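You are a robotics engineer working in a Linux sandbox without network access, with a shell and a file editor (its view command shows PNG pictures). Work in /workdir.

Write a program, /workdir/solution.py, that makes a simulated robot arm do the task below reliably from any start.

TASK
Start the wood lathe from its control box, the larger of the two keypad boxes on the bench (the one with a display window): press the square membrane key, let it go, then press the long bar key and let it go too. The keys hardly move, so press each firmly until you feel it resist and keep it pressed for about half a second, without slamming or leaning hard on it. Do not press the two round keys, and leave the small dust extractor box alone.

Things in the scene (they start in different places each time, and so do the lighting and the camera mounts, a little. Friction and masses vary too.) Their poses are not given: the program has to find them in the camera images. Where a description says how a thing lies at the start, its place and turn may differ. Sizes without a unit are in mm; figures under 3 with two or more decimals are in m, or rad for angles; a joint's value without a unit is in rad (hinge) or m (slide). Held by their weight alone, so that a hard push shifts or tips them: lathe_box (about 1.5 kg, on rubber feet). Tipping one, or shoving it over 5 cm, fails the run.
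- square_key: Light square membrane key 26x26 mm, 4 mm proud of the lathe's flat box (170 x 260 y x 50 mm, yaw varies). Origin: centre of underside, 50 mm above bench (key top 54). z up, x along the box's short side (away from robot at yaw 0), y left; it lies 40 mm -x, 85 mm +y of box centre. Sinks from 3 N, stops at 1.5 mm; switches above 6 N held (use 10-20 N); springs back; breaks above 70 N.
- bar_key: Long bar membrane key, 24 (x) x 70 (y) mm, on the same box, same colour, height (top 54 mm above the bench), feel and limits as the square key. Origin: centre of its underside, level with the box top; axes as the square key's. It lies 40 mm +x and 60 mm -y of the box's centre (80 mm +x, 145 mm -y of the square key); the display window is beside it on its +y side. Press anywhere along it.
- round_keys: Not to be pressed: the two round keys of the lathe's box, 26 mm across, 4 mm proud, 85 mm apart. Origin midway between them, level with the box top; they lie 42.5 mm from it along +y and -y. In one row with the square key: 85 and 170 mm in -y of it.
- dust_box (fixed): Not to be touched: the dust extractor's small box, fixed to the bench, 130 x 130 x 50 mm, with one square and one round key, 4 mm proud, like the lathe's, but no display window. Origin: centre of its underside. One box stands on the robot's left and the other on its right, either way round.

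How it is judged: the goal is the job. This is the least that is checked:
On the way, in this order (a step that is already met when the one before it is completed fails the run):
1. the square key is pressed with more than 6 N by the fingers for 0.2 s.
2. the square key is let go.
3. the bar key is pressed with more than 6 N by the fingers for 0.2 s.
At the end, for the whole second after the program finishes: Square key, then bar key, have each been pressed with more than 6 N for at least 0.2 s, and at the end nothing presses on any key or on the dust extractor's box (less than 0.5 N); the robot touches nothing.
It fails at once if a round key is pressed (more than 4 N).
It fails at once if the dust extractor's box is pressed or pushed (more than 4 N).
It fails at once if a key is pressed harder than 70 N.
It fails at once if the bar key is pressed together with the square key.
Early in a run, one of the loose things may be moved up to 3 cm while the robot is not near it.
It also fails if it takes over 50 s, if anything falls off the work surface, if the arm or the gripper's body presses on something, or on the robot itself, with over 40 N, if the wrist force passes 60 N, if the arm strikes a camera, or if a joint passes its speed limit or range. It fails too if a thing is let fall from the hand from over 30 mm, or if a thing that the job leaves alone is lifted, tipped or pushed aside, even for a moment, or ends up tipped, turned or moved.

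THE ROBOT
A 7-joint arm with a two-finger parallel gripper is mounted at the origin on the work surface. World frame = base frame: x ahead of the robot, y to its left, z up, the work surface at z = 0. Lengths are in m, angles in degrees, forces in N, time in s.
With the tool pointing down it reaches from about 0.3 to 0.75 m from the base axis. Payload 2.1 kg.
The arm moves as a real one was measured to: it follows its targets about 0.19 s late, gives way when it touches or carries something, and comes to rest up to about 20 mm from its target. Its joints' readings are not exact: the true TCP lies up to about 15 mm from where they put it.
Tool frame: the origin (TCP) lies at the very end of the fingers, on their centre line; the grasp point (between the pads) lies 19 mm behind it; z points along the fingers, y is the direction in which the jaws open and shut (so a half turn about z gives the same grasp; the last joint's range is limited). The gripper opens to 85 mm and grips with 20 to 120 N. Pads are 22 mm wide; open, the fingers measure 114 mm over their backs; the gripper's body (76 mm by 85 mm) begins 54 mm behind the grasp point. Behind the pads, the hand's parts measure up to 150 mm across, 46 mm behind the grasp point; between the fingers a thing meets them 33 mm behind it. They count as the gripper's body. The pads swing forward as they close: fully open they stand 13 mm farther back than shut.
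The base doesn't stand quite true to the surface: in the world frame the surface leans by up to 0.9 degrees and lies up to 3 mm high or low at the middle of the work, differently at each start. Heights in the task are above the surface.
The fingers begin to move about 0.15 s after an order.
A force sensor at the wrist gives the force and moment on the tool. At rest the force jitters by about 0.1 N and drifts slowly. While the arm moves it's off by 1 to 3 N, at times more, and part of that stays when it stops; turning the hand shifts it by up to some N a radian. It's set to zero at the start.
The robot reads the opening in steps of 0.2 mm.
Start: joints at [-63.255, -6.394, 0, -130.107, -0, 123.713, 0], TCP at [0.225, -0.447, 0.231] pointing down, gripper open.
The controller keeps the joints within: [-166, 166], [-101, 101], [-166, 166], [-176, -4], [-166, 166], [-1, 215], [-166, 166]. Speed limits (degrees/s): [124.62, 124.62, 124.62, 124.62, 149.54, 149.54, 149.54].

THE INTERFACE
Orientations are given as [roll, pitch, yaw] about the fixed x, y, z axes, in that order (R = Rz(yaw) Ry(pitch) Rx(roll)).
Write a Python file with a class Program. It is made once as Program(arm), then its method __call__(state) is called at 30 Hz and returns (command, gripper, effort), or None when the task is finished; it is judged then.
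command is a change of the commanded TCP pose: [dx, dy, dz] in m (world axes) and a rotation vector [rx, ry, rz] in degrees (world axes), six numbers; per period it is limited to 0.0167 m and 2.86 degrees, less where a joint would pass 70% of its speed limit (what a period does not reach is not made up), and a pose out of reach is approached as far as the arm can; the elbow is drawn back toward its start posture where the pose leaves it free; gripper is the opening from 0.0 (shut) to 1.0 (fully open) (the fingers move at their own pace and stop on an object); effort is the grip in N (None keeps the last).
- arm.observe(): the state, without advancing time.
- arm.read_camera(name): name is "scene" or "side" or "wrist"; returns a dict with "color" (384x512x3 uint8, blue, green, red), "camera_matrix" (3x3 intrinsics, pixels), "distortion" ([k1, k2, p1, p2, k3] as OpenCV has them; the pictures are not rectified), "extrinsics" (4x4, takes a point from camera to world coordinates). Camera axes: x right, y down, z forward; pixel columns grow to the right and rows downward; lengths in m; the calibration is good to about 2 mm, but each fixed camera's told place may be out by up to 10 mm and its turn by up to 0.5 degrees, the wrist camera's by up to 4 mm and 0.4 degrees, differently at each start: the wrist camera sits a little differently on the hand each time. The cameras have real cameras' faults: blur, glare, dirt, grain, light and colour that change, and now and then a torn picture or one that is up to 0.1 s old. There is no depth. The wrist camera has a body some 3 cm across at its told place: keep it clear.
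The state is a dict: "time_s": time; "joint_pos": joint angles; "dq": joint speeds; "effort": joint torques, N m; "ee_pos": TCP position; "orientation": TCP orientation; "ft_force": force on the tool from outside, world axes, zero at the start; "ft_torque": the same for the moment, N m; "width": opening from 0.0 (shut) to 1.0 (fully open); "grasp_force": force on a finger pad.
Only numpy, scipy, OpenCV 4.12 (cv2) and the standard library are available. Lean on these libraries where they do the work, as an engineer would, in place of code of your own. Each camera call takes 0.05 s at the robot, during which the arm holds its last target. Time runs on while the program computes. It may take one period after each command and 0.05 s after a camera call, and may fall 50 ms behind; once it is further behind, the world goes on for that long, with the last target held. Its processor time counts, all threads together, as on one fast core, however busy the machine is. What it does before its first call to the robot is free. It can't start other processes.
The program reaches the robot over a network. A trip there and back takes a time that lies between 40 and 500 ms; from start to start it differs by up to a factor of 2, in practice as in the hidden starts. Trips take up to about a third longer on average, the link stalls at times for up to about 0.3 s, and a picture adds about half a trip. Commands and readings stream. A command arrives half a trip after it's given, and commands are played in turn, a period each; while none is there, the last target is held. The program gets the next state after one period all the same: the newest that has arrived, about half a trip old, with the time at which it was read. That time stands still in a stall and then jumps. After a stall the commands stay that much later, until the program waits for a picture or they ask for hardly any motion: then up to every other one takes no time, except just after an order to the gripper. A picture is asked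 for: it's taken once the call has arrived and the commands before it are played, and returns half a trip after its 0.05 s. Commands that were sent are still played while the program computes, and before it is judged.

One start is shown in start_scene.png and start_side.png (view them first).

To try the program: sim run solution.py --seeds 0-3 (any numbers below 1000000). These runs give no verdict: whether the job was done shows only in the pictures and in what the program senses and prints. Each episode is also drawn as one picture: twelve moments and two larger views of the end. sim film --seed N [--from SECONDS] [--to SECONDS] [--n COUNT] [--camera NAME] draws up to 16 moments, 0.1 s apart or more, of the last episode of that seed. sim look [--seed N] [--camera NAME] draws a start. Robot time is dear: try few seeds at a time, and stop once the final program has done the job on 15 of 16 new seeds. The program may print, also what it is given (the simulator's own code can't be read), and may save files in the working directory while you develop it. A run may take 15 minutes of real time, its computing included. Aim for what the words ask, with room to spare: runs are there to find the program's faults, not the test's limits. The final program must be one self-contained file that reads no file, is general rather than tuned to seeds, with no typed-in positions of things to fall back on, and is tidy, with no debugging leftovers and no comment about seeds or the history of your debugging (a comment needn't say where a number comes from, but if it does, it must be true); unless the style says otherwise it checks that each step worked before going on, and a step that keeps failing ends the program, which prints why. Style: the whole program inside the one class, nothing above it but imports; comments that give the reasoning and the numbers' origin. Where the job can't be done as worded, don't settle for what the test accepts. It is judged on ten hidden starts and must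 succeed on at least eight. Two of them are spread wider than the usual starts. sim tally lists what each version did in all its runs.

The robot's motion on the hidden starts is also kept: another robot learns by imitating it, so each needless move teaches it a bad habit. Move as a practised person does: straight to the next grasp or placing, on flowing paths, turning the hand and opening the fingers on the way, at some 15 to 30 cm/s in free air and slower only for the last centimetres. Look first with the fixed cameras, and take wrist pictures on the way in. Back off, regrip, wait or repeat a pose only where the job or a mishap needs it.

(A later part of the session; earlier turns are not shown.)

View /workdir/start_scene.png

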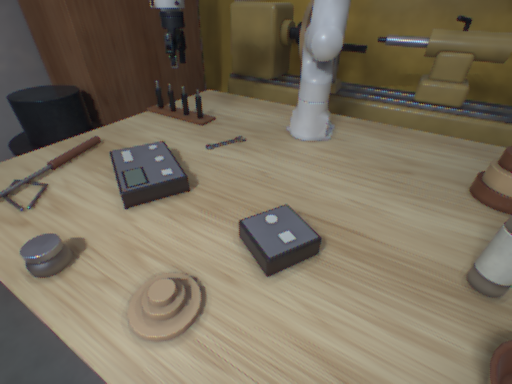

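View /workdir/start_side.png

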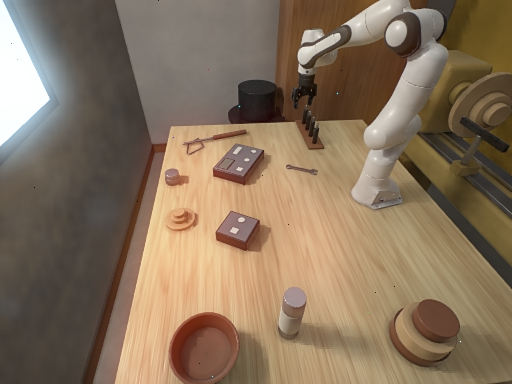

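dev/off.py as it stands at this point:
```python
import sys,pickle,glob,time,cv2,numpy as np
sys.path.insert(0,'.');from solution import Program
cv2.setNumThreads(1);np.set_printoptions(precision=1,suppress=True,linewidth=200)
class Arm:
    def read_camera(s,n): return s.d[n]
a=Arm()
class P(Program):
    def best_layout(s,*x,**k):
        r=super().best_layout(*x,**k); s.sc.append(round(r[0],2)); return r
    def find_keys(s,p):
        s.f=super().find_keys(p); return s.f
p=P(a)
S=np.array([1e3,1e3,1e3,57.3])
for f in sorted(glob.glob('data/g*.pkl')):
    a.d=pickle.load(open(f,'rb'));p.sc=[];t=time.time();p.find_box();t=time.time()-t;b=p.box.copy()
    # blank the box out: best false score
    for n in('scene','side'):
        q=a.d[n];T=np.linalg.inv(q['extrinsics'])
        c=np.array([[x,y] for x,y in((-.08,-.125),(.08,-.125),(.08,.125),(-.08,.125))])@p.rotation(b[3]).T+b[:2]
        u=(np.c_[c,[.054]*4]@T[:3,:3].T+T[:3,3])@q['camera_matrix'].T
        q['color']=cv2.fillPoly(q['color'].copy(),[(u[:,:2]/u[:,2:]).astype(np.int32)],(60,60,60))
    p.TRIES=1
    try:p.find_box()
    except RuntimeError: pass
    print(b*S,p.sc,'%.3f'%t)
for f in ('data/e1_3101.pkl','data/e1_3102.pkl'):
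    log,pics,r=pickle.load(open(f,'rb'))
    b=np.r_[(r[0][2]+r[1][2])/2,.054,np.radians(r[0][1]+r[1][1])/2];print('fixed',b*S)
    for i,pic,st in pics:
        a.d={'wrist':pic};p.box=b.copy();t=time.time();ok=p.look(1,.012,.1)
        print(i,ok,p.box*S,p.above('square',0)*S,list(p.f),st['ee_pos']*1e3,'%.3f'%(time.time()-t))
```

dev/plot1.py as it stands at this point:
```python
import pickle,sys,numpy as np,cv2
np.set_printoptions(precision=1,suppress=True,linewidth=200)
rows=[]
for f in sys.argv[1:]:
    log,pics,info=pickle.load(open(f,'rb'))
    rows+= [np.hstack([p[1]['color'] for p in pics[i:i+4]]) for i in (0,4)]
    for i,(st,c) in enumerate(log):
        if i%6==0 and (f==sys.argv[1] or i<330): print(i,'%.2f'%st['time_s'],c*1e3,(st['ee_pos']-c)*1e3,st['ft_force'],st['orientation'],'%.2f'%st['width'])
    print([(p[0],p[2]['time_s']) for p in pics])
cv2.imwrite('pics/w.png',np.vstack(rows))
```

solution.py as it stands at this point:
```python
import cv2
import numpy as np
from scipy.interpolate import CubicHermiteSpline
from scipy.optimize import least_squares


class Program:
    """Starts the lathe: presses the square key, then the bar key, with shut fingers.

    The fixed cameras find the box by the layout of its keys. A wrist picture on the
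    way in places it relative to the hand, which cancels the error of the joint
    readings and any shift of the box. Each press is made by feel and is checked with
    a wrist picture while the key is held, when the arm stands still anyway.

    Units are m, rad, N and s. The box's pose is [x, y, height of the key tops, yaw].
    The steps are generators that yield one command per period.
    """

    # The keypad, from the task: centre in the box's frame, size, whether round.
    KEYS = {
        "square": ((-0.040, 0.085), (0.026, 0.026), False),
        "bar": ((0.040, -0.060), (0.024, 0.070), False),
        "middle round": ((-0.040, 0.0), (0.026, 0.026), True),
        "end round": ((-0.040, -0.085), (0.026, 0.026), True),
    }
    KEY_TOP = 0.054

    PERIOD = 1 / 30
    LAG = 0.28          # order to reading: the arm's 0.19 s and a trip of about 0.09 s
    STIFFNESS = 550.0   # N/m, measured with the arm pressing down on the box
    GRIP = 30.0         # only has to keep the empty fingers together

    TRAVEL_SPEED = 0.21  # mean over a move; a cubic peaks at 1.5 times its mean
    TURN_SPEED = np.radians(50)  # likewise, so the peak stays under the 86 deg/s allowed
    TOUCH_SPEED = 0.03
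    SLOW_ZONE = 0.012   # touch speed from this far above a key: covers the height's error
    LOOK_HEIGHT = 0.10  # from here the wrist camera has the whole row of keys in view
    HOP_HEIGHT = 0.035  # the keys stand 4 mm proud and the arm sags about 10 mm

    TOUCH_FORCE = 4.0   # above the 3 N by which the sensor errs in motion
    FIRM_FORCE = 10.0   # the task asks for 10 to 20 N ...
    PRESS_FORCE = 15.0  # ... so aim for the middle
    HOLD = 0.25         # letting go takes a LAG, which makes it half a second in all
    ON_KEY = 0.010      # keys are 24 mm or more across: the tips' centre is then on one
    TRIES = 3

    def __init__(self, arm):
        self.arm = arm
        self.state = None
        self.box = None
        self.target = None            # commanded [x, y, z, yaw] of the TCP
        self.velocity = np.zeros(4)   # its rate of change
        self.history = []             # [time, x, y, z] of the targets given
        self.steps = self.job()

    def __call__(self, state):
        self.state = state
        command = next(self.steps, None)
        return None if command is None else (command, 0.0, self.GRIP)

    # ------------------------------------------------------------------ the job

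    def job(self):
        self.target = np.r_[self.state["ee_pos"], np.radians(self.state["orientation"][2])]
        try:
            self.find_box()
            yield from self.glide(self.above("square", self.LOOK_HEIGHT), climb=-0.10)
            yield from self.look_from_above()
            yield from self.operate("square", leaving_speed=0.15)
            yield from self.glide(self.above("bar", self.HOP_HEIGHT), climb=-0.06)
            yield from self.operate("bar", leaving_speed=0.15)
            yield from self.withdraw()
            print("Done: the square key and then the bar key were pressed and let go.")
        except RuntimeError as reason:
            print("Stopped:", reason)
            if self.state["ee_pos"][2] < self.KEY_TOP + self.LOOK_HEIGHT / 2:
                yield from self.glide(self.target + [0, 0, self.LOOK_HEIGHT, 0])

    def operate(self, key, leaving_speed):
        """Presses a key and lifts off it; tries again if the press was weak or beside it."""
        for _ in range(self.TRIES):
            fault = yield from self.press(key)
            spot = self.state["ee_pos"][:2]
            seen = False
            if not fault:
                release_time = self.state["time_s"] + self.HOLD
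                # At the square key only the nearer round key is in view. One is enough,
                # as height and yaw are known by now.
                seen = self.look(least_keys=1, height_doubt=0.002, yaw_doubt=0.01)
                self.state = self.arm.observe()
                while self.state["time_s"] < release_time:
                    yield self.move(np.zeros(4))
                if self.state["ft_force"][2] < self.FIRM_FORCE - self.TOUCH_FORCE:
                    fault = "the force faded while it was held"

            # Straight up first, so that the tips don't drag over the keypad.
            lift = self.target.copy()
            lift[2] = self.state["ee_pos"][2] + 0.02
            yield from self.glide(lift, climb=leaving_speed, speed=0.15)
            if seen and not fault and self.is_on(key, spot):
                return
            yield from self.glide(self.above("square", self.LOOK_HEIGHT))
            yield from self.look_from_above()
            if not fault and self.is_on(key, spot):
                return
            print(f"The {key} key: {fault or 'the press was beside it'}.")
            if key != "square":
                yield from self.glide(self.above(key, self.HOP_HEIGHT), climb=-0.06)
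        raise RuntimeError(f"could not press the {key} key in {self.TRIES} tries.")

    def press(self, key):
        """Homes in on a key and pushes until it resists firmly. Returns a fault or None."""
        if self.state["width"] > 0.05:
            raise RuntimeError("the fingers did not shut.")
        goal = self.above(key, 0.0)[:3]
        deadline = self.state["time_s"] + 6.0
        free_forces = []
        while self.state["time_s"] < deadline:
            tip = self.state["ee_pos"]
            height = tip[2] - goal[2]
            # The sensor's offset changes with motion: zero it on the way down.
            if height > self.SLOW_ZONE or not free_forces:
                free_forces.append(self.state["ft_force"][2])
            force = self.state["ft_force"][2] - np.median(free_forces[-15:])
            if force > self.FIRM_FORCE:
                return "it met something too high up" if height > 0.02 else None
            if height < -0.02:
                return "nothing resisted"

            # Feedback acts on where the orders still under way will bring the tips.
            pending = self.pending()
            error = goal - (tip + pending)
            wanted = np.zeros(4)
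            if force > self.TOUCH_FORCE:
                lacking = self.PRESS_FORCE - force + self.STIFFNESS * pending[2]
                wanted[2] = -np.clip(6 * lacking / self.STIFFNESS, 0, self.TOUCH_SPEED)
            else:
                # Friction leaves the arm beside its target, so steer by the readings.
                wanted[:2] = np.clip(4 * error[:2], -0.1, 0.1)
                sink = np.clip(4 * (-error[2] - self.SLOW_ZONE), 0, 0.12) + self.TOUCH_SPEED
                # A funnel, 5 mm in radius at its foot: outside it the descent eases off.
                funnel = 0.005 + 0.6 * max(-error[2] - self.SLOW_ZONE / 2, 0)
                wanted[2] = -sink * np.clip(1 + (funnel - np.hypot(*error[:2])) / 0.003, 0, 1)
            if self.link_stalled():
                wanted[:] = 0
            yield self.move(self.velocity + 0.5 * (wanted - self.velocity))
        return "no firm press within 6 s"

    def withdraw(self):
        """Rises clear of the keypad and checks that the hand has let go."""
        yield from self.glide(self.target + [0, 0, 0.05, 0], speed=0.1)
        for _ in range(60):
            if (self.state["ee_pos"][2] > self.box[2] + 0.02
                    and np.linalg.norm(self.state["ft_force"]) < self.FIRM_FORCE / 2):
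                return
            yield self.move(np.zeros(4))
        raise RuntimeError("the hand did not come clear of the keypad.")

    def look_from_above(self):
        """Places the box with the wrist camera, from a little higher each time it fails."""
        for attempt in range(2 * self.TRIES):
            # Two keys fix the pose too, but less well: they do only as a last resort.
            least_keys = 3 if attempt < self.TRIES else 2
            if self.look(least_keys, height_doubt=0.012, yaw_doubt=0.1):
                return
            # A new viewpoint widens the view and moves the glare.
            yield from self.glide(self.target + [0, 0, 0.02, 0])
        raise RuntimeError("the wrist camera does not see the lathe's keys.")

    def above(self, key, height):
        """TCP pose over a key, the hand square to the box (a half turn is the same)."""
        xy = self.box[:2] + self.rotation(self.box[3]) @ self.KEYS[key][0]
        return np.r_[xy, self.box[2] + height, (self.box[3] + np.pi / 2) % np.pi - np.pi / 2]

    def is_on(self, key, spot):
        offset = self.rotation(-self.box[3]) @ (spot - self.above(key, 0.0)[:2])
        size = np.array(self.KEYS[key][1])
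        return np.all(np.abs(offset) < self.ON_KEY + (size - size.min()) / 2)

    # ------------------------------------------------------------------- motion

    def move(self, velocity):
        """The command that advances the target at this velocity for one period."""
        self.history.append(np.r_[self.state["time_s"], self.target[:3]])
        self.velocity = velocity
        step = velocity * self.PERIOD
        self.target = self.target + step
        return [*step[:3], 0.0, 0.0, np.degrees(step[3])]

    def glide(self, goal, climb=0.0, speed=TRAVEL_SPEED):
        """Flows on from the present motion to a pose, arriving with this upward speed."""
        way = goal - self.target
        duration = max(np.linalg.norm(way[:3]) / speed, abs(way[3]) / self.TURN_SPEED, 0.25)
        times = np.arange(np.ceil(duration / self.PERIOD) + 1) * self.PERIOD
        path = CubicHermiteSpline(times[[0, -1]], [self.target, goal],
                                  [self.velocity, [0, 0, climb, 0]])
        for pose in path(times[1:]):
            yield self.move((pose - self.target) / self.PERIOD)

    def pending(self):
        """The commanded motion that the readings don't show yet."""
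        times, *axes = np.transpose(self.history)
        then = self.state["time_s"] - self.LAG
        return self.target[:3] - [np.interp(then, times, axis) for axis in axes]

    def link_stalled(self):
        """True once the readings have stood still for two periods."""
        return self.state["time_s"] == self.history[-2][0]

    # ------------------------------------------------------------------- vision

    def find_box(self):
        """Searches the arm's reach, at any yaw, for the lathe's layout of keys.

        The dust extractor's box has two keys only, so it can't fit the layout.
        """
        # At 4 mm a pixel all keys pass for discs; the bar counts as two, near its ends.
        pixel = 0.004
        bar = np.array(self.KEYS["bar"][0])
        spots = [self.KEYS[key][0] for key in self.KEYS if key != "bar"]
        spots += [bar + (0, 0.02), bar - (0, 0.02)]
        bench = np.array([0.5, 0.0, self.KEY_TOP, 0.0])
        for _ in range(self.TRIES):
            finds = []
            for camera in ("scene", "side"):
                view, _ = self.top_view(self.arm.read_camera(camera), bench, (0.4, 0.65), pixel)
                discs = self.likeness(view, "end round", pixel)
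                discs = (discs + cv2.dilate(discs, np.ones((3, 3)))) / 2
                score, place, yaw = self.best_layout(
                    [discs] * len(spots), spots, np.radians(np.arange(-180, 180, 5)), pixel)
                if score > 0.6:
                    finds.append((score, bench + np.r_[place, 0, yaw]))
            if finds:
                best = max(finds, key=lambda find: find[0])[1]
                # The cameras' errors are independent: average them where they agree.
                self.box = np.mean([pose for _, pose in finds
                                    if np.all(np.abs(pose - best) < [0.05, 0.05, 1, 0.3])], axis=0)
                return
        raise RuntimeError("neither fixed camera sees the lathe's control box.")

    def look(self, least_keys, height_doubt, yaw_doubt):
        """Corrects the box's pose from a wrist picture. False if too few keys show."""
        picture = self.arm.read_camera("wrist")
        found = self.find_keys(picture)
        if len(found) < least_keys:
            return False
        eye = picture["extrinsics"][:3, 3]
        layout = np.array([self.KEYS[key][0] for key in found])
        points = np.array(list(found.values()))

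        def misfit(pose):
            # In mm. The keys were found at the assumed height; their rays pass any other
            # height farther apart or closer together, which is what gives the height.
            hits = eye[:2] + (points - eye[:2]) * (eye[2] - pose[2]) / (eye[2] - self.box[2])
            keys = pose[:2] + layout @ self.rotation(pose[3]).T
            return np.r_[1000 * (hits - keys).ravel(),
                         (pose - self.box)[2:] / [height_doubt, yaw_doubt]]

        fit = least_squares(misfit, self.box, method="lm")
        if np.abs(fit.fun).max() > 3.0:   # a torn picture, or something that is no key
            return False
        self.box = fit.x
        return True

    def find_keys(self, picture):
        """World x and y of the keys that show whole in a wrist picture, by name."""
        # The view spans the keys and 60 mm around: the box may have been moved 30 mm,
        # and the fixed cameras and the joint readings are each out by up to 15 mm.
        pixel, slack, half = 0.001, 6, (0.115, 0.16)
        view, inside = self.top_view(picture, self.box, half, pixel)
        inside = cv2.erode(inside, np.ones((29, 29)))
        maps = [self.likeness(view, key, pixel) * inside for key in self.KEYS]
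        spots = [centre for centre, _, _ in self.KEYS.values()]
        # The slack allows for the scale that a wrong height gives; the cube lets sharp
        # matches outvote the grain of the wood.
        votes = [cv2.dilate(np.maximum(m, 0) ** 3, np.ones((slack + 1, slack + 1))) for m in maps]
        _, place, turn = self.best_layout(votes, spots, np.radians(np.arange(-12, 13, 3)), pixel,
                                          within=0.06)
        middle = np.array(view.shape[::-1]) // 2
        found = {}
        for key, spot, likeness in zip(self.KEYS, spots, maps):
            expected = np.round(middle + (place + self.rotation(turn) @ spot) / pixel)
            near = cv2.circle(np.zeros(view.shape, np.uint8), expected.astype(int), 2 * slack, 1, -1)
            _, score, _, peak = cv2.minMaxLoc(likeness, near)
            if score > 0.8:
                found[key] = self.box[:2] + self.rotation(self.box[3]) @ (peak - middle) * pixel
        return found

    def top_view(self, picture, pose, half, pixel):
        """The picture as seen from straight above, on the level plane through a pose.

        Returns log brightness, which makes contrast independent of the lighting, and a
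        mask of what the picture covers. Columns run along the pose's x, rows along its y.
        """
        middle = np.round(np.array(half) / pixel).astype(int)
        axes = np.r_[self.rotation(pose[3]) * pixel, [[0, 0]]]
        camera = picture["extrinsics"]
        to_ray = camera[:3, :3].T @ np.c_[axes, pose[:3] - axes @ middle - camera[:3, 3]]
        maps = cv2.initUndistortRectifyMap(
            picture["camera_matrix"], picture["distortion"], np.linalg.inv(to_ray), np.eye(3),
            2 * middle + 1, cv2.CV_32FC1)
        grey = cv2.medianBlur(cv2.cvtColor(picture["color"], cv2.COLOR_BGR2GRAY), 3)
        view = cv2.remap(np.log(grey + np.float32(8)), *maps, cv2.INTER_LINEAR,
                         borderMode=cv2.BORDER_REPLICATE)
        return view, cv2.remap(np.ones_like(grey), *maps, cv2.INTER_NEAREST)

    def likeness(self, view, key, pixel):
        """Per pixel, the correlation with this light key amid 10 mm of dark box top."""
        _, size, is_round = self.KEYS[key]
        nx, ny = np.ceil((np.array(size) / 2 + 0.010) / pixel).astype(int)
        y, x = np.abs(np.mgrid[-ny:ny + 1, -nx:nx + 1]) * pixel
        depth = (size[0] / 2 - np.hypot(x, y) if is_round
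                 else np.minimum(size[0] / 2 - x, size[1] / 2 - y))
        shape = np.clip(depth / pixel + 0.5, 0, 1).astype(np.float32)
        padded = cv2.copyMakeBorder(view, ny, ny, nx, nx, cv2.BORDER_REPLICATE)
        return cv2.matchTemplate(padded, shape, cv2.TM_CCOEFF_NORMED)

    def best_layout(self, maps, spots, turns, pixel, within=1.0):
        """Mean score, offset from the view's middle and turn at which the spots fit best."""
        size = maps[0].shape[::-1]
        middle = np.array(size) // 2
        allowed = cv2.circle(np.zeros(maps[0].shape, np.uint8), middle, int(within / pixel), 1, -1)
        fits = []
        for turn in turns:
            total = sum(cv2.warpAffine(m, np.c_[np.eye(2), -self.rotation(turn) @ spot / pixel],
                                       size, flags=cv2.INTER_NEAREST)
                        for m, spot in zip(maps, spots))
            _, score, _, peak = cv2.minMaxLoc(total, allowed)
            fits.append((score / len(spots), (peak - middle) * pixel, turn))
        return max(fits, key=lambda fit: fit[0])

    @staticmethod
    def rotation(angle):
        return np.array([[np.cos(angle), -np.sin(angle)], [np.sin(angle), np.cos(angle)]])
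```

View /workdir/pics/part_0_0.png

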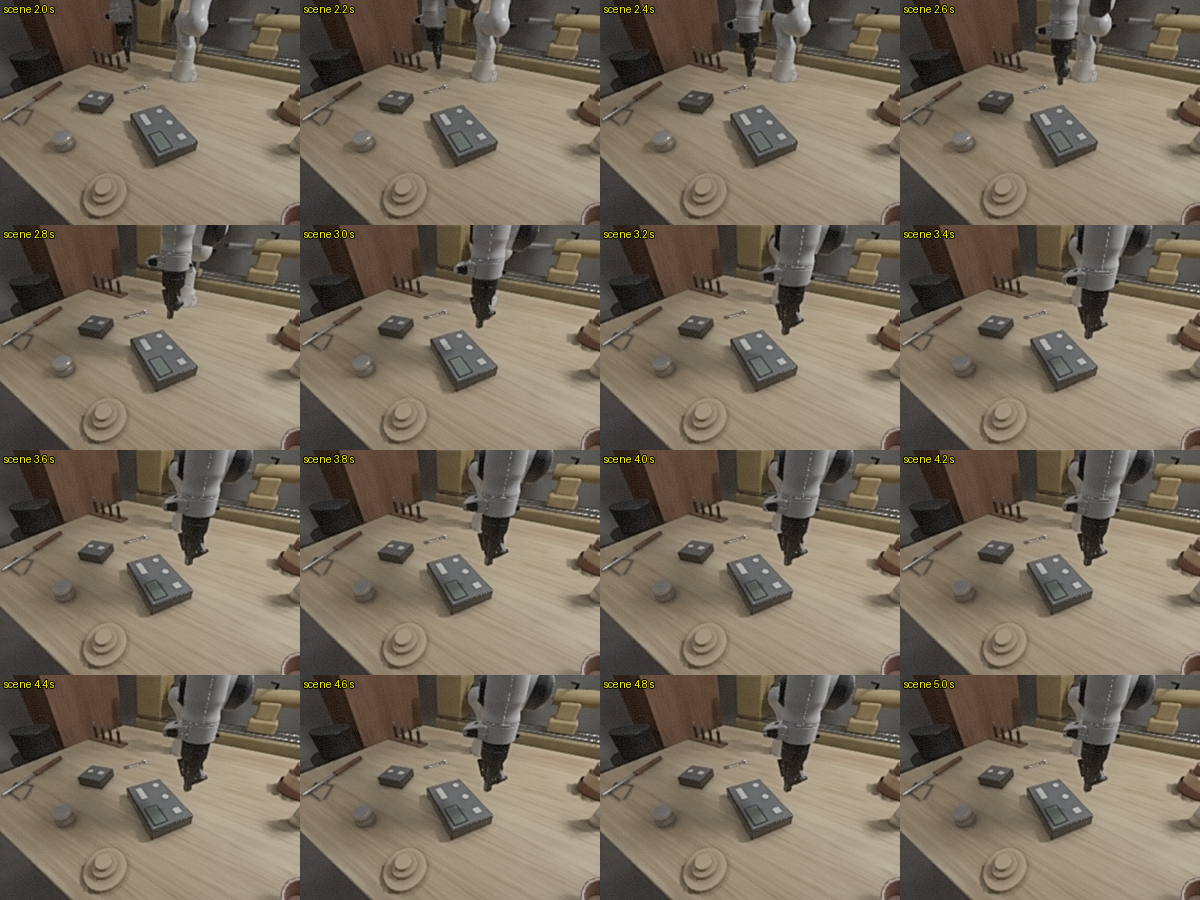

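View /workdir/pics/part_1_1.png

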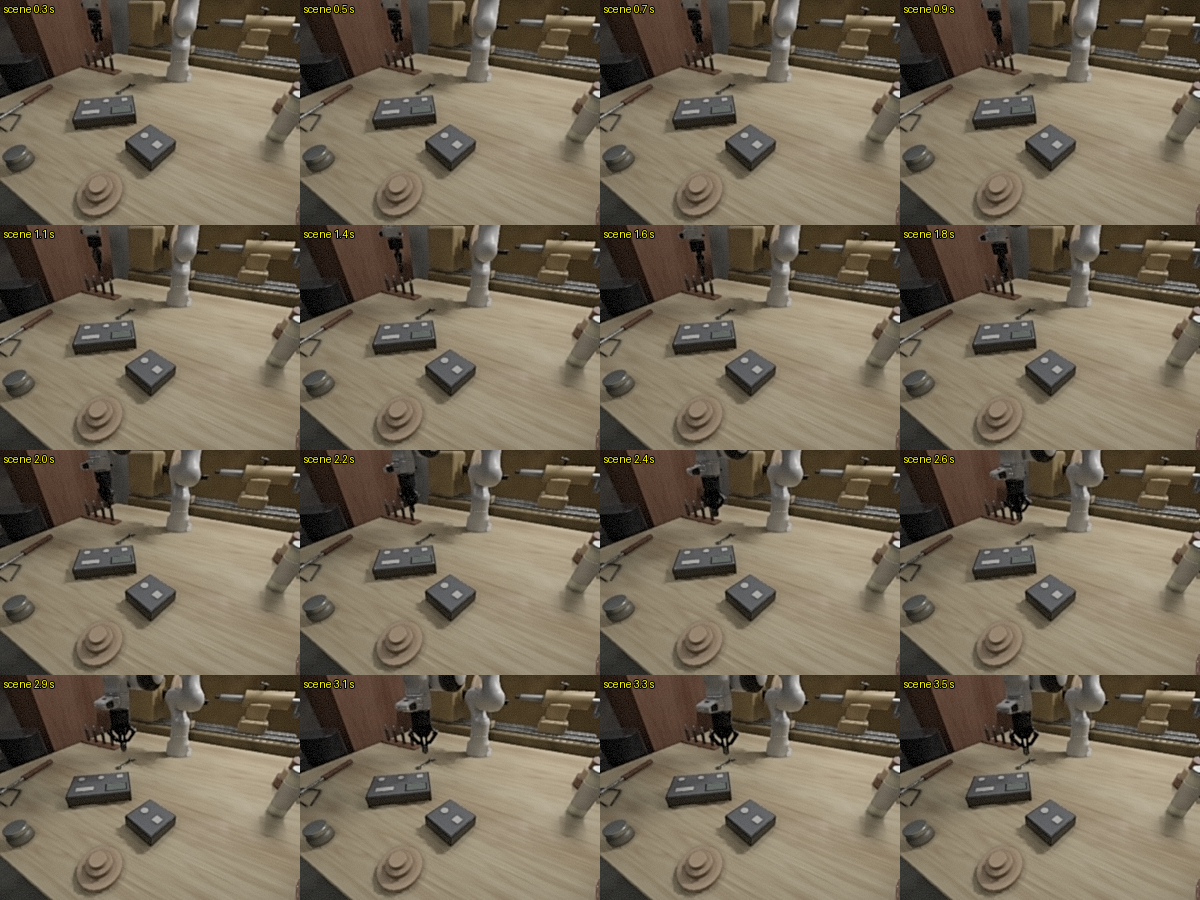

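```bash
cd /workdir; python3 - <<'E'
s=open('solution.py').read()
def rep(a,b):
    global s
    assert s.count(a)==1,a
    s=s.replace(a,b)
rep('''    The fixed cameras find the box by the layout of its keys. A wrist picture on the
    way in places it relative to the hand, which cancels the error of the joint
    readings and any shift of the box. Each press is made by feel and is checked with
    a wrist picture while the key is held, when the arm stands still anyway.
''','''    The fixed cameras find the box by the layout of its keys. Two wrist pictures on the
    way in place it relative to the hand, which cancels the error of the joint readings
    and any shift of the box. Each press is made by feel and is checked with a wrist
    picture while the key is held, when the arm stands still anyway.
''')
rep('''    HOP_HEIGHT''','''    LAST_LOOK = 0.05    # where the descent slows anyway; the box may be moved until late
    HOP_HEIGHT''')
rep('''self.operate("square", leaving_speed=0.15)''','self.operate("square")')
rep('''self.operate("bar", leaving_speed=0.15)''','self.operate("bar")')
rep('operate(self, key, leaving_speed)','operate(self, key)')
rep('climb=leaving_speed, speed=0.15','climb=0.15, speed=0.15')
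rep('''                # At the square key only the nearer round key is in view. One is enough,
                # as height and yaw are known by now.
                seen = self.look(least_keys=1, height_doubt=0.002, yaw_doubt=0.01)
''','''                seen = self.look_close() or self.look_close()
''')
rep('''        goal = self.above(key, 0.0)[:3]
        deadline''','''        look_due = key == "square"
        deadline''')
rep('''            tip = self.state["ee_pos"]
            height = tip[2] - goal[2]
''','''            if look_due and self.state["ee_pos"][2] < self.box[2] + self.LAST_LOOK:
                look_due = False
                self.look_close()   # if it fails, the check during the press still stands
            goal = self.above(key, 0.0)[:3]
            tip = self.state["ee_pos"]
            height = tip[2] - goal[2]
''')
rep('''                self.state = self.arm.observe()
''','')
rep('''            if self.look(least_keys, height_doubt=0.012, yaw_doubt=0.1):
''','''            # The box may have been moved 30 mm, and the fixed cameras and the joint
            # readings are each out by up to 15 mm.
            if self.look(least_keys, shift=0.06, height_doubt=0.012, yaw_doubt=0.1):
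''')
rep('''    def above(self''','''    def look_close(self):
        """Corrects the box's place from close by, where the hand hides most of the keys.

        One key is enough once height and yaw are known. The keys are 85 mm apart, so
        within 40 mm it can't be taken for its neighbour.
        """
        return self.look(least_keys=1, shift=0.04, height_doubt=0.002, yaw_doubt=0.01)

    def above(self''')
rep('def look(self, least_keys, height_doubt','def look(self, least_keys, shift, height_doubt')
rep('''        found = self.find_keys(picture)
''','''        self.state = self.arm.observe()
        found = self.find_keys(picture, shift)
''')
rep('def find_keys(self, picture)','def find_keys(self, picture, shift)')
rep('''        # The view spans the keys and 60 mm around: the box may have been moved 30 mm,
        # and the fixed cameras and the joint readings are each out by up to 15 mm.
        pixel, slack, half = 0.001, 6, (0.115, 0.16)
        view, inside = self.top_view(picture, self.box, half, pixel)
''','''        pixel, slack = 0.001, 6
        view, inside = self.top_view(picture, self.box, np.add((0.065, 0.11), shift), pixel)
        # Keep only what is light and no wider than a key: the black hand, its shadow and
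        # the bench then don't disturb the match.
        view = cv2.morphologyEx(view, cv2.MORPH_TOPHAT, np.ones((37, 37)))
''')
rep('within=0.06','within=shift')
open('solution.py','w').write(s)
E
python3 - <<'E'
s=open('/workdir/dev/off.py').read()
s=s.replace("    def read_camera","    def observe(s): return None\n    def read_camera").replace("find_keys(s,p)","find_keys(s,p,h)").replace("find_keys(p)","find_keys(p,h)").replace("look(1,.012","look(1,.06,.012").replace("glob.glob('data/g*.pkl')","[]")
open('/workdir/dev/off2.py','w').write(s)
E
python3 dev/off2.py
cat > dev/wrap.py <<'E'


import os, pickle
class Spy:
    def __init__(s,arm): s.arm=arm; s.last=None; s.fixed=[]
    def observe(s): return s.arm.observe()
    def read_camera(s,n):
        s.last=s.arm.read_camera(n)
        if n!='wrist': s.fixed.append((n,s.last))
        return s.last
Base=Program
class Program(Base):
    def __init__(s,arm):
        super().__init__(Spy(arm)); s.log=[]; s.looks=[]
    def find_keys(s,*a):
        s.f=super().find_keys(*a); return s.f
    def look(s,*a,**k):
        b=s.box.copy(); ok=super().look(*a,**k)
        s.looks.append(dict(t=s.state['time_s'],pic=s.arm.last,before=b,after=s.box.copy(),ok=ok,found=s.f,st=s.state,a=a,k=k))
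        return ok
    def __call__(s,st):
        r=super().__call__(st)
        s.log.append((st,s.target.copy()))
        if r is None:
            f='/workdir/data/r_%d.pkl'%os.getpid(); pickle.dump((s.log,s.looks,s.arm.fixed),open(f,'wb')); print('LOG',f)
        return r
E
cat > dev/an.py <<'E'
import sys,re,pickle,cv2,numpy as np
sys.path.insert(0,'.');from solution import Program
np.set_printoptions(precision=1,suppress=True,linewidth=200)
p=Program(None);S=np.array([1e3,1e3,1e3,57.3])
txt=open(sys.argv[1]).read();rows=[]
for seed,f in re.findall(r'seed (\d+): .*?LOG (\S+)',txt,re.S):
    log,looks,_=pickle.load(open(f,'rb'))
    t=np.array([s['time_s'] for s,_ in log]);F=np.array([s['ft_force'] for s,_ in log]);X=np.array([s['ee_pos'] for s,_ in log])
    print('seed',seed,'T %.1f'%t[-1],'box',looks[-1]['after']*S,'endF',F[-1],'endz %.0f'%(X[-1,2]*1e3))
    for l in looks: print('   look %.2f h %3.0f'%(l['t'],(l['st']['ee_pos'][2]-l['after'][2])*1e3),l['ok'],(l['after']-l['before'])*S,[k[:3] for k in l['found']])
    on=np.flatnonzero(np.diff((F[:,2]>6).astype(int)))
    for a,b in zip(on[::2]+1,on[1::2]+1):
        m=a+np.argmax(F[a:b,2]);l=min(looks,key=lambda l:abs(l['t']-t[m]));p.box=l['after']
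        k=min(p.KEYS,key=lambda k:np.linalg.norm(p.above(k,0)[:2]-X[m,:2]))
        hi=t[a:b][F[a:b,2]>10]
        print('   PRESS',k,'t %.2f >6N %.2f >10N %.2f'%(t[a],t[b]-t[a],np.ptp(hi) if len(hi) else 0),'F',F[m],'off',p.rotation(-p.box[3])@(X[m,:2]-p.above(k,0)[:2])*1e3,'dz %.1f'%((X[m,2]-p.box[2])*1e3),'slip %.1f'%(np.linalg.norm(X[b,:2]-X[a,:2])*1e3))
    ims=[cv2.putText(l['pic']['color'].copy(),'%s %.1f %s'%(seed,l['t'],l['ok']),(5,20),0,.7,(0,0,255),2) for l in looks[:4]]
    rows.append(np.hstack(ims+[0*ims[0]]*(4-len(ims))))
    if len(sys.argv)>2 and sys.argv[2]==seed:
        for i in range(3,len(t),3): print(i,'%.2f'%t[i],log[i][1]*S,X[i]*1e3,'v %.0f'%(1e3*np.linalg.norm(X[i]-X[i-3])/max(t[i]-t[i-3],1e-3)),F[i])
im=np.vstack(rows)
cv2.imwrite('pics/w.png',im if len(rows)<5 else cv2.resize(np.hstack([np.vstack(rows[:len(rows)//2]),np.vstack(rows[len(rows)//2:len(rows)//2*2])]),None,fx=.5,fy=.5,interpolation=cv2.INTER_AREA))
E
cat solution.py dev/wrap.py > dev/logged.py; sim run dev/logged.py --seeds 0-3 | tee dev/o1.txt; python3 dev/an.py dev/o1.txt 0
```

View /workdir/pics/w.png

```text
fixed [552. 130.  54. -35.]
seed 0: ran (11.3 s)
  peaks (forces smoothed over 0.04 s; joint_speed as a share of its limit): {'wrist_N': 13.51, 'joint_speed': 0.26}
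  printed:
    Done: the square key and then the bar key were pressed and let go.
    LOG /workdir/data/r_7013.pkl
seed 1: ran (10.02 s)
  peaks (forces smoothed over 0.04 s; joint_speed as a share of its limit): {'wrist_N': 14.93, 'joint_speed': 0.48}
  printed:
    Done: the square key and then the bar key were pressed and let go.
    LOG /workdir/data/r_7015.pkl
seed 2: ran (14.23 s)
  peaks (forces smoothed over 0.04 s; joint_speed as a share of its limit): {'wrist_N': 17.47, 'joint_speed': 0.29}
  printed:
    The square key: the force faded while it was held.
    Done: the square key and then the bar key were pressed and let go.
    LOG /workdir/data/r_7012.pkl
seed 3: ran (13.35 s)
  peaks (forces smoothed over 0.04 s; joint_speed as a share of its limit): {'wrist_N': 14.87, 'joint_speed': 0.31}
  printed:
    Done: the square key and then the bar key were pressed and let go.
    LOG /workdir/data/r_7014.pkl
seed 0 drawn, picture: /workdir/pics/film_18_0.png
seed 1 drawn, picture: /workdir/pics/film_18_1.png
seed 2 drawn, picture: /workdir/pics/film_18_2.png
seed 3 drawn, picture: /workdir/pics/film_18_3.png
4 run
seed 0 T 9.9 box [570.7 108.3  65.1 -32.2] endF [-0.6 -0.1 -0.1] endz 103
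   look 4.10 h  98 True [ 27.1 -24.1  11.7   0.3] ['squ', 'mid', 'end']
   look 4.88 h  20 True [-1.4  0.9 -0.6 -0. ] ['mid', 'end']
   look 5.99 h  -2 True [-1.2  1.9  0.   0. ] ['mid']
   look 8.97 h  -3 True [-3.8 -2.3  0.   0. ] ['mid']
   PRESS square t 5.75 >6N 0.67 >10N 0.51 F [-4.5 -1.3 12.1] off [ 4.8 -0.2] dz -2.1 slip 0.2
   PRESS bar t 8.65 >6N 0.75 >10N 0.57 F [-6.2  0.2 12.3] off [-3.8  2. ] dz -3.5 slip 0.3
3 0.39 [ 225.5 -442.2  227.1  -63.1] [ 224.2 -444.8  227. ] v 0 [ 0.  -0.  -0.1]
6 0.48 [ 228.2 -436.8  227.5  -62.9] [ 224.2 -444.8  227. ] v 0 [ 0.  -0.2 -0.2]
9 0.58 [ 232.3 -428.7  228.   -62.5] [ 224.2 -444.8  226.9] v 0 [-0.1 -0.1 -0.2]
12 0.69 [ 237.7 -418.1  228.6  -62. ] [ 224.7 -444.   226.5] v 10 [-0.8 -0.1  0.1]
15 0.79 [ 244.2 -405.1  229.4  -61.4] [ 227.2 -441.2  225.1] v 39 [-0.7 -0.1 -0.4]
18 0.88 [ 251.9 -389.9  230.2  -60.7] [ 230.6 -436.9  223.9] v 68 [-0.2 -0.4 -0.7]
21 0.99 [ 260.5 -372.8  231.   -60. ] [ 236.7 -428.4  223.1] v 89 [-0.3 -0.3 -0.6]
24 1.08 [ 270.1 -353.8  231.9  -59.1] [ 242.5 -419.3  223.4] v 119 [-0.5  0.2  0.1]
27 1.19 [ 280.5 -333.1  232.7  -58.1] [ 251.1 -405.2  224.4] v 153 [-0.  -0.6 -0.3]
30 1.29 [ 291.7 -310.9  233.5  -57.1] [ 260.8 -389.1  225.6] v 188 [-1.1 -0.8 -0.2]
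33 1.39 [ 303.5 -287.4  234.3  -56. ] [ 271.5 -370.7  226.8] v 213 [-0.1  0.4 -0.4]
36 1.48 [ 315.9 -262.8  234.9  -54.9] [ 281.9 -352.   227.9] v 234 [0.2 0.1 0.4]
39 1.59 [ 328.9 -237.2  235.4  -53.7] [ 294.5 -327.8  229. ] v 252 [-0.6  0.6  0.4]
42 1.69 [ 342.2 -210.8  235.8  -52.5] [ 306.6 -303.9  230.1] v 268 [-0.1 -0.6 -0.6]
45 1.78 [ 355.8 -183.7  236.   -51.3] [ 318.1 -280.9  231. ] v 281 [-1.7  0.4 -0.5]
48 1.89 [ 369.7 -156.2  236.   -50. ] [ 332.  -252.6  232. ] v 291 [ 0.9 -0.1  0.2]
51 1.98 [ 383.7 -128.4  235.8  -48.7] [ 342.8 -230.1  232.6] v 300 [-0.2 -0.9 -0. ]
54 2.09 [ 397.7 -100.5  235.3  -47.5] [ 358.1 -197.9  233.2] v 305 [-0.1  0.1 -0.2]
57 2.17 [411.8 -72.7 234.5 -46.2] [ 369.1 -174.6  233.5] v 309 [-1.3  0.1  0.1]
60 2.29 [425.7 -45.1 233.4 -44.9] [ 383.2 -141.4  232.9] v 309 [0.7 0.5 0.5]
63 2.39 [439.4 -17.8 232.  -43.7] [ 392.8 -112.7  231.7] v 303 [-0.6 -0.6 -1. ]
66 2.48 [452.9   8.8 230.2 -42.4] [401.4 -87.1 232. ] v 294 [-0.9 -0.1 -0.5]
69 2.58 [465.9  34.7 228.  -41.2] [411.6 -59.9 233. ] v 291 [-0.8  0.   0.2]
72 2.68 [478.5  59.7 225.3 -40.1] [422.7 -32.7 233.4] v 294 [-0.6  0.3 -0.7]
75 2.79 [490.5  83.6 222.2 -39. ] [435.9  -3.1 232.8] v 299 [ 0.1  0.4 -0.9]
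78 2.89 [502.  106.2 218.7 -38. ] [448.1  23.6 231.2] v 294 [-0.3 -0.9  0.6]
81 2.99 [512.6 127.4 214.6 -37. ] [460.   48.1 229. ] v 273 [-0.4 -1.2  0.2]
84 3.09 [522.5 147.  210.  -36.1] [471.7  71.2 226.2] v 260 [-0.1  1.7  0.4]
87 3.19 [531.5 164.8 204.8 -35.3] [483.   93.2 222.9] v 249 [-0.5 -0.5  0.4]
90 3.28 [539.5 180.6 199.1 -34.5] [492.9 112.2 219.4] v 238 [ 0.2 -0.2 -0.2]
93 3.38 [546.4 194.3 192.7 -33.9] [503.2 131.8 215.1] v 225 [-0.5 -0.1 -0.5]
96 3.49 [552.1 205.7 185.7 -33.4] [513.4 151.9 209.6] v 214 [ 0.   0.8 -0.6]
99 3.58 [556.6 214.7 178.  -33. ] [521.1 167.8 204.3] v 201 [-0.3  0.3 -0. ]
102 3.68 [559.8 221.  169.6 -32.7] [528.7 182.8 198. ] v 180 [-0.3  0.2  0.2]
105 3.79 [561.6 224.5 160.5 -32.5] [536.  196.1 190.3] v 157 [-0.2 -0.2  0.3]
108 3.89 [563.6 224.1 149.9 -32.5] [541.6 205.8 182.4] v 137 [ 0.   0.4 -0.5]
111 4.19 [572.2 218.7 135.6 -32.5] [550.6 219.9 155.6] v 105 [ 0.  -0.3 -0.7]
114 4.29 [581.6 213.8 120.7 -32.5] [551.5 220.3 151.1] v 46 [-0.9  0.5 -0.2]
117 4.38 [588.  210.9 105.9 -32.5] [554.5 218.5 147.8] v 52 [-1.7  0.9  0.5]
120 4.50 [591.8 209.4  92.8 -32.5] [561.6 212.8 139. ] v 108 [-0.7  0.2  0.3]
123 4.58 [594.7 208.7  82.6 -32.5] [567.9 208.1 128.7] v 155 [-0.1 -0.3  0.2]
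126 4.69 [596.9 208.5  75.9 -32.5] [575.  203.4 112. ] v 173 [-0.6 -1.4  0.3]
129 4.98 [597.9 208.6  72.2 -32.5] [584.2 202.4  76.8] v 125 [ 0.2 -0.2 -0.7]
132 5.08 [598.1 208.3  69.2 -32.5] [585.3 203.7  74.3] v 33 [-0.4 -0.1 -0.8]
135 5.17 [597.9 207.7  66.2 -32.5] [586.8 204.1  74.1] v 16 [-0.6 -0.5 -0.1]
138 5.28 [597.4 207.3  63.2 -32.5] [588.3 203.5  73.2] v 17 [-0.2 -0.2  0. ]
141 5.38 [597.  207.3  60.2 -32.5] [589.  202.6  71. ] v 25 [-0.5  0.2  0.1]
144 5.48 [596.6 207.5  57.2 -32.5] [589.5 201.7  67.9] v 33 [-0.6 -0.3 -0. ]
147 5.58 [596.  207.7  54.2 -32.5] [589.9 200.9  64.5] v 35 [-1.7  1.   2.9]
150 5.67 [595.7 207.9  51.2 -32.5] [589.9 201.1  63.4] v 14 [-2.6 -0.2  5.9]
153 5.78 [595.6 207.9  48.8 -32.5] [590.  201.2  63.1] v 3 [-4.2 -1.5  9.8]
156 6.05 [595.6 207.9  48.8 -32.5] [589.9 201.2  63. ] v 0 [-4.5 -1.4 12. ]
159 6.16 [595.6 207.9  56.1 -32.5] [589.9 201.2  63. ] v 0 [-4.5 -1.2 12. ]
162 6.26 [595.6 207.9  72.  -32.5] [589.9 201.2  63. ] v 0 [-4.6 -1.2 12. ]
165 6.35 [595.5 207.1  88.1 -32.5] [589.9 201.2  63.2] v 2 [-3.7 -1.1  8.7]
168 6.45 [594.3 196.3 100.2 -32.5] [590.2 201.3  64. ] v 8 [-4.6 -1.5  4.2]
171 6.56 [591.9 175.5 108.3 -32.4] [592.1 202.   68.1] v 43 [-1.5 -0.8 -1. ]
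174 6.66 [588.9 148.3 112.9 -32.4] [595.5 201.8  76.4] v 89 [ 0.8  1.1 -0.6]
177 6.76 [585.4 118.2 114.4 -32.3] [598.3 194.7  87.6] v 136 [-0.5  1.1  0.2]
180 6.84 [582.1  88.6 113.4 -32.3] [600.6 182.   97. ] v 191 [0.4 1.2 1.3]
183 6.95 [579.2  63.2 110.3 -32.2] [601.3 155.3 105.4] v 258 [-0.4  1.3  1.2]
186 7.05 [577.2  45.3 105.7 -32.2] [598.7 122.9 108.7] v 327 [-0.1 -0.5  1.2]
189 7.15 [576.4  38.6 100.1 -32.2] [593.4  88.9 108.6] v 344 [0.4 0.3 1.7]
192 7.26 [573.9  39.7  91.7 -32.2] [587.6  57.3 106. ] v 297 [-0.6 -0.6 -0.2]
195 7.34 [572.   42.1  84.8 -32.2] [583.9  40.2 102.6] v 214 [ 0.6 -2.3  0.4]
198 7.46 [571.6  44.2  80.3 -32.2] [579.6  29.7  96.2] v 112 [-0.3 -1.   0.1]
201 7.54 [572.4  45.5  77.  -32.2] [576.1  30.1  91.3] v 72 [-0.3 -0.  -0.3]
204 7.65 [573.6  46.3  74.  -32.2] [571.8  33.6  85.6] v 73 [-1.1 -0.3 -0.4]
207 7.76 [575.1  46.3  71.  -32.2] [569.4  37.4  81.4] v 57 [-0.8  0.4  0.1]
210 7.86 [576.6  45.8  68.  -32.2] [569.1  39.7  78.5] v 37 [-0.2  0.2  0.4]
213 7.96 [577.9  45.2  65.  -32.2] [569.4  40.8  75.9] v 29 [-0.6  0.2  0. ]
216 8.05 [579.1  44.7  62.  -32.2] [569.7  41.   73.2] v 29 [-0.5  0.3 -0.3]
219 8.15 [580.3  44.3  59.  -32.2] [569.9  41.   70. ] v 31 [-0.8 -0.1 -0. ]
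222 8.26 [581.5  44.   56.  -32.2] [570.   40.6  66.6] v 32 [-0.1 -0.2 -0. ]
225 8.35 [582.7  43.7  53.  -32.2] [570.2  39.9  63.7] v 32 [-0.9 -0.5  0.3]
228 8.45 [583.4  43.6  50.  -32.2] [570.4  39.9  62.1] v 15 [-3.7  0.4  5.2]
231 8.56 [583.4  43.6  47.  -32.2] [570.4  39.9  62.1] v 1 [-3.6  0.4  5.5]
234 8.65 [583.5  43.6  44.2 -32.2] [570.4  39.9  61.7] v 4 [-4.8  0.1  8.7]
237 8.76 [583.5  43.6  42.5 -32.2] [570.4  40.   61.7] v 1 [-5.8  0.4  9.7]
240 9.02 [583.5  43.6  42.5 -32.2] [570.4  40.   61.6] v 0 [-6.1  0.2 12.2]
243 9.13 [583.5  43.6  51.4 -32.2] [570.4  39.9  61.6] v 0 [-6.2  0.2 12.3]
246 9.23 [583.5  43.6  69.8 -32.2] [570.4  40.   61.6] v 0 [-6.2  0.2 12.3]
249 9.33 [583.5  43.6  87.  -32.2] [570.5  40.   61.7] v 2 [-7.4  0.1 10.9]
252 9.43 [583.5  43.6 101.8 -32.2] [570.7  40.   62.2] v 6 [-6.5  0.2  4.9]
255 9.53 [583.5  43.6 114.1 -32.2] [574.   39.9  66.4] v 53 [-0.4  0.1 -1.2]
258 9.63 [583.5  43.6 123.5 -32.2] [580.3  39.5  75.7] v 113 [ 0.8 -0.5  0.1]
261 9.73 [583.5  43.6 129.5 -32.2] [584.1  39.1  87. ] v 119 [-0.  -0.2 -0.4]
264 9.82 [583.5  43.6 131.6 -32.2] [585.6  39.   98.1] v 121 [ 0.2  0.1 -0.2]
seed 1 T 8.7 box [ 580.6 -163.    62.6   39.1] endF [-0.3  1.1  0.1] endz 105
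   look 2.46 h 100 True [  2.8 -15.5  10.7  -0.7] ['squ', 'bar', 'mid', 'end']
   look 3.14 h  29 True [22.7 -7.2  0.   0. ] ['mid']
   look 4.84 h  -6 True [-1.3  1.5  0.   0. ] ['mid']
   look 7.74 h  -4 True [ 0.3 -5.8 -2.1 -0.2] ['mid', 'end']
   PRESS square t 4.62 >6N 0.67 >10N 0.33 F [-5.1  2.7 14.2] off [-0.1 -1.3] dz -6.4 slip 0.3
   PRESS bar t 7.31 >6N 0.89 >10N 0.60 F [-4.   2.3 13.1] off [3.2 4.7] dz -4.5 slip 0.4
seed 2 T 12.8 box [624.8 218.5  59.4 -27. ] endF [0.4 1.3 1. ] endz 109
   look 4.66 h 101 True [24.8 -8.2  6.  -2.3] ['squ', 'mid', 'end']
   look 5.78 h   7 True [-3.1  0.5  0.   0. ] ['mid']
   look 6.01 h   4 True [0. 0. 0. 0.] ['mid']
   look 6.94 h  78 True [1.  0.6 2.2 0.3] ['squ', 'bar', 'mid']
   look 7.72 h  31 True [-0.4  0.1 -1.4 -0. ] ['squ', 'mid', 'end']
   look 9.03 h   2 True [-0.9  0.5  0.   0. ] ['mid']
   look 12.05 h   1 True [-2.6 -0.9 -1.4 -0. ] ['mid', 'end']
   PRESS square t 5.85 >6N 0.18 >10N 0.00 F [-10.7  -6.4  17.2] off [7.6 0.1] dz 2.2 slip 3.6
   PRESS square t 8.53 >6N 0.07 >10N 0.00 F [-5.2 -2.8  7.6] off [-1.5 -3.4] dz 2.2 slip 0.1
   PRESS square t 8.63 >6N 0.80 >10N 0.29 F [-6.1 -3.3 12.1] off [-1.6 -3.4] dz 1.9 slip 0.1
   PRESS bar t 11.77 >6N 0.62 >10N 0.48 F [-7.4 -1.7 12.5] off [-5.6 -3.3] dz 1.2 slip 0.4
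seed 3 T 12.0 box [ 573.6 -255.4   64.4  -14.2] endF [-0.1  0.4 -1.5] endz 179
   look 2.47 h 112 False [0. 0. 0. 0.] ['mid', 'end']
   look 2.88 h 104 False [0. 0. 0. 0.] ['mid', 'end']
   look 3.27 h 111 True [ 21.7 -19.9  12.8   0.6] ['squ', 'bar', 'mid', 'end']
   look 4.25 h  30 True [ 0.4  7.3 -2.5  0.2] ['mid', 'end']
   look 5.87 h  -8 False [0. 0. 0. 0.] []
   look 6.00 h  -8 False [0. 0. 0. 0.] []
   look 6.84 h  78 False [0. 0. 0. 0.] ['squ', 'bar', 'mid', 'end']
   look 7.25 h 105 True [ 0.1 -8.4  0.8  0.1] ['squ', 'bar', 'mid', 'end']
   look 9.96 h  -8 False [0. 0. 0. 0.] []
   look 10.08 h  -8 False [0. 0. 0. 0.] []
   look 11.47 h  96 True [-0.6 -0.4 -0.7 -0. ] ['squ', 'bar', 'mid', 'end']
   PRESS square t 5.65 >6N 0.64 >10N 0.51 F [-4.9  1.6 13.9] off [ 2.6 -1.4] dz -7.9 slip 0.2
   PRESS bar t 9.62 >6N 0.80 >10N 0.58 F [-4.1  1.7 13.2] off [ 5.5 -1.5] dz -7.6 slip 0.2
Traceback (most recent call last):
  File "/workdir/dev/off2.py", line 31, in <module>
    a.d={'wrist':pic};p.box=b.copy();t=time.time();ok=p.look(1,.06,.012,.1)
                                                      ~~~~~~^^^^^^^^^^^^^^^
  File "/workdir/solution.py", line 257, in look
    found = self.find_keys(picture, shift)
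  File "/workdir/dev/off2.py", line 12, in find_keys
    s.f=super().find_keys(p,h); return s.f
        ~~~~~~~~~~~~~~~~~^^^^^
  File "/workdir/solution.py", line 291, in find_keys
    _, place, turn = self.best_layout(votes, spots, np.radians(np.arange(-12, 13, 3)), pixel,
                     ~~~~~~~~~~~~~~~~^^^^^^^^^^^^^^^^^^^^^^^^^^^^^^^^^^^^^^^^^^^^^^^^^^^^^^^^
  File "/workdir/dev/off2.py", line 10, in best_layout
    r=super().best_layout(*x,**k); s.sc.append(round(r[0],2)); return r
                                   ^^^^
AttributeError: 'P' object has no attribute 'sc'
```

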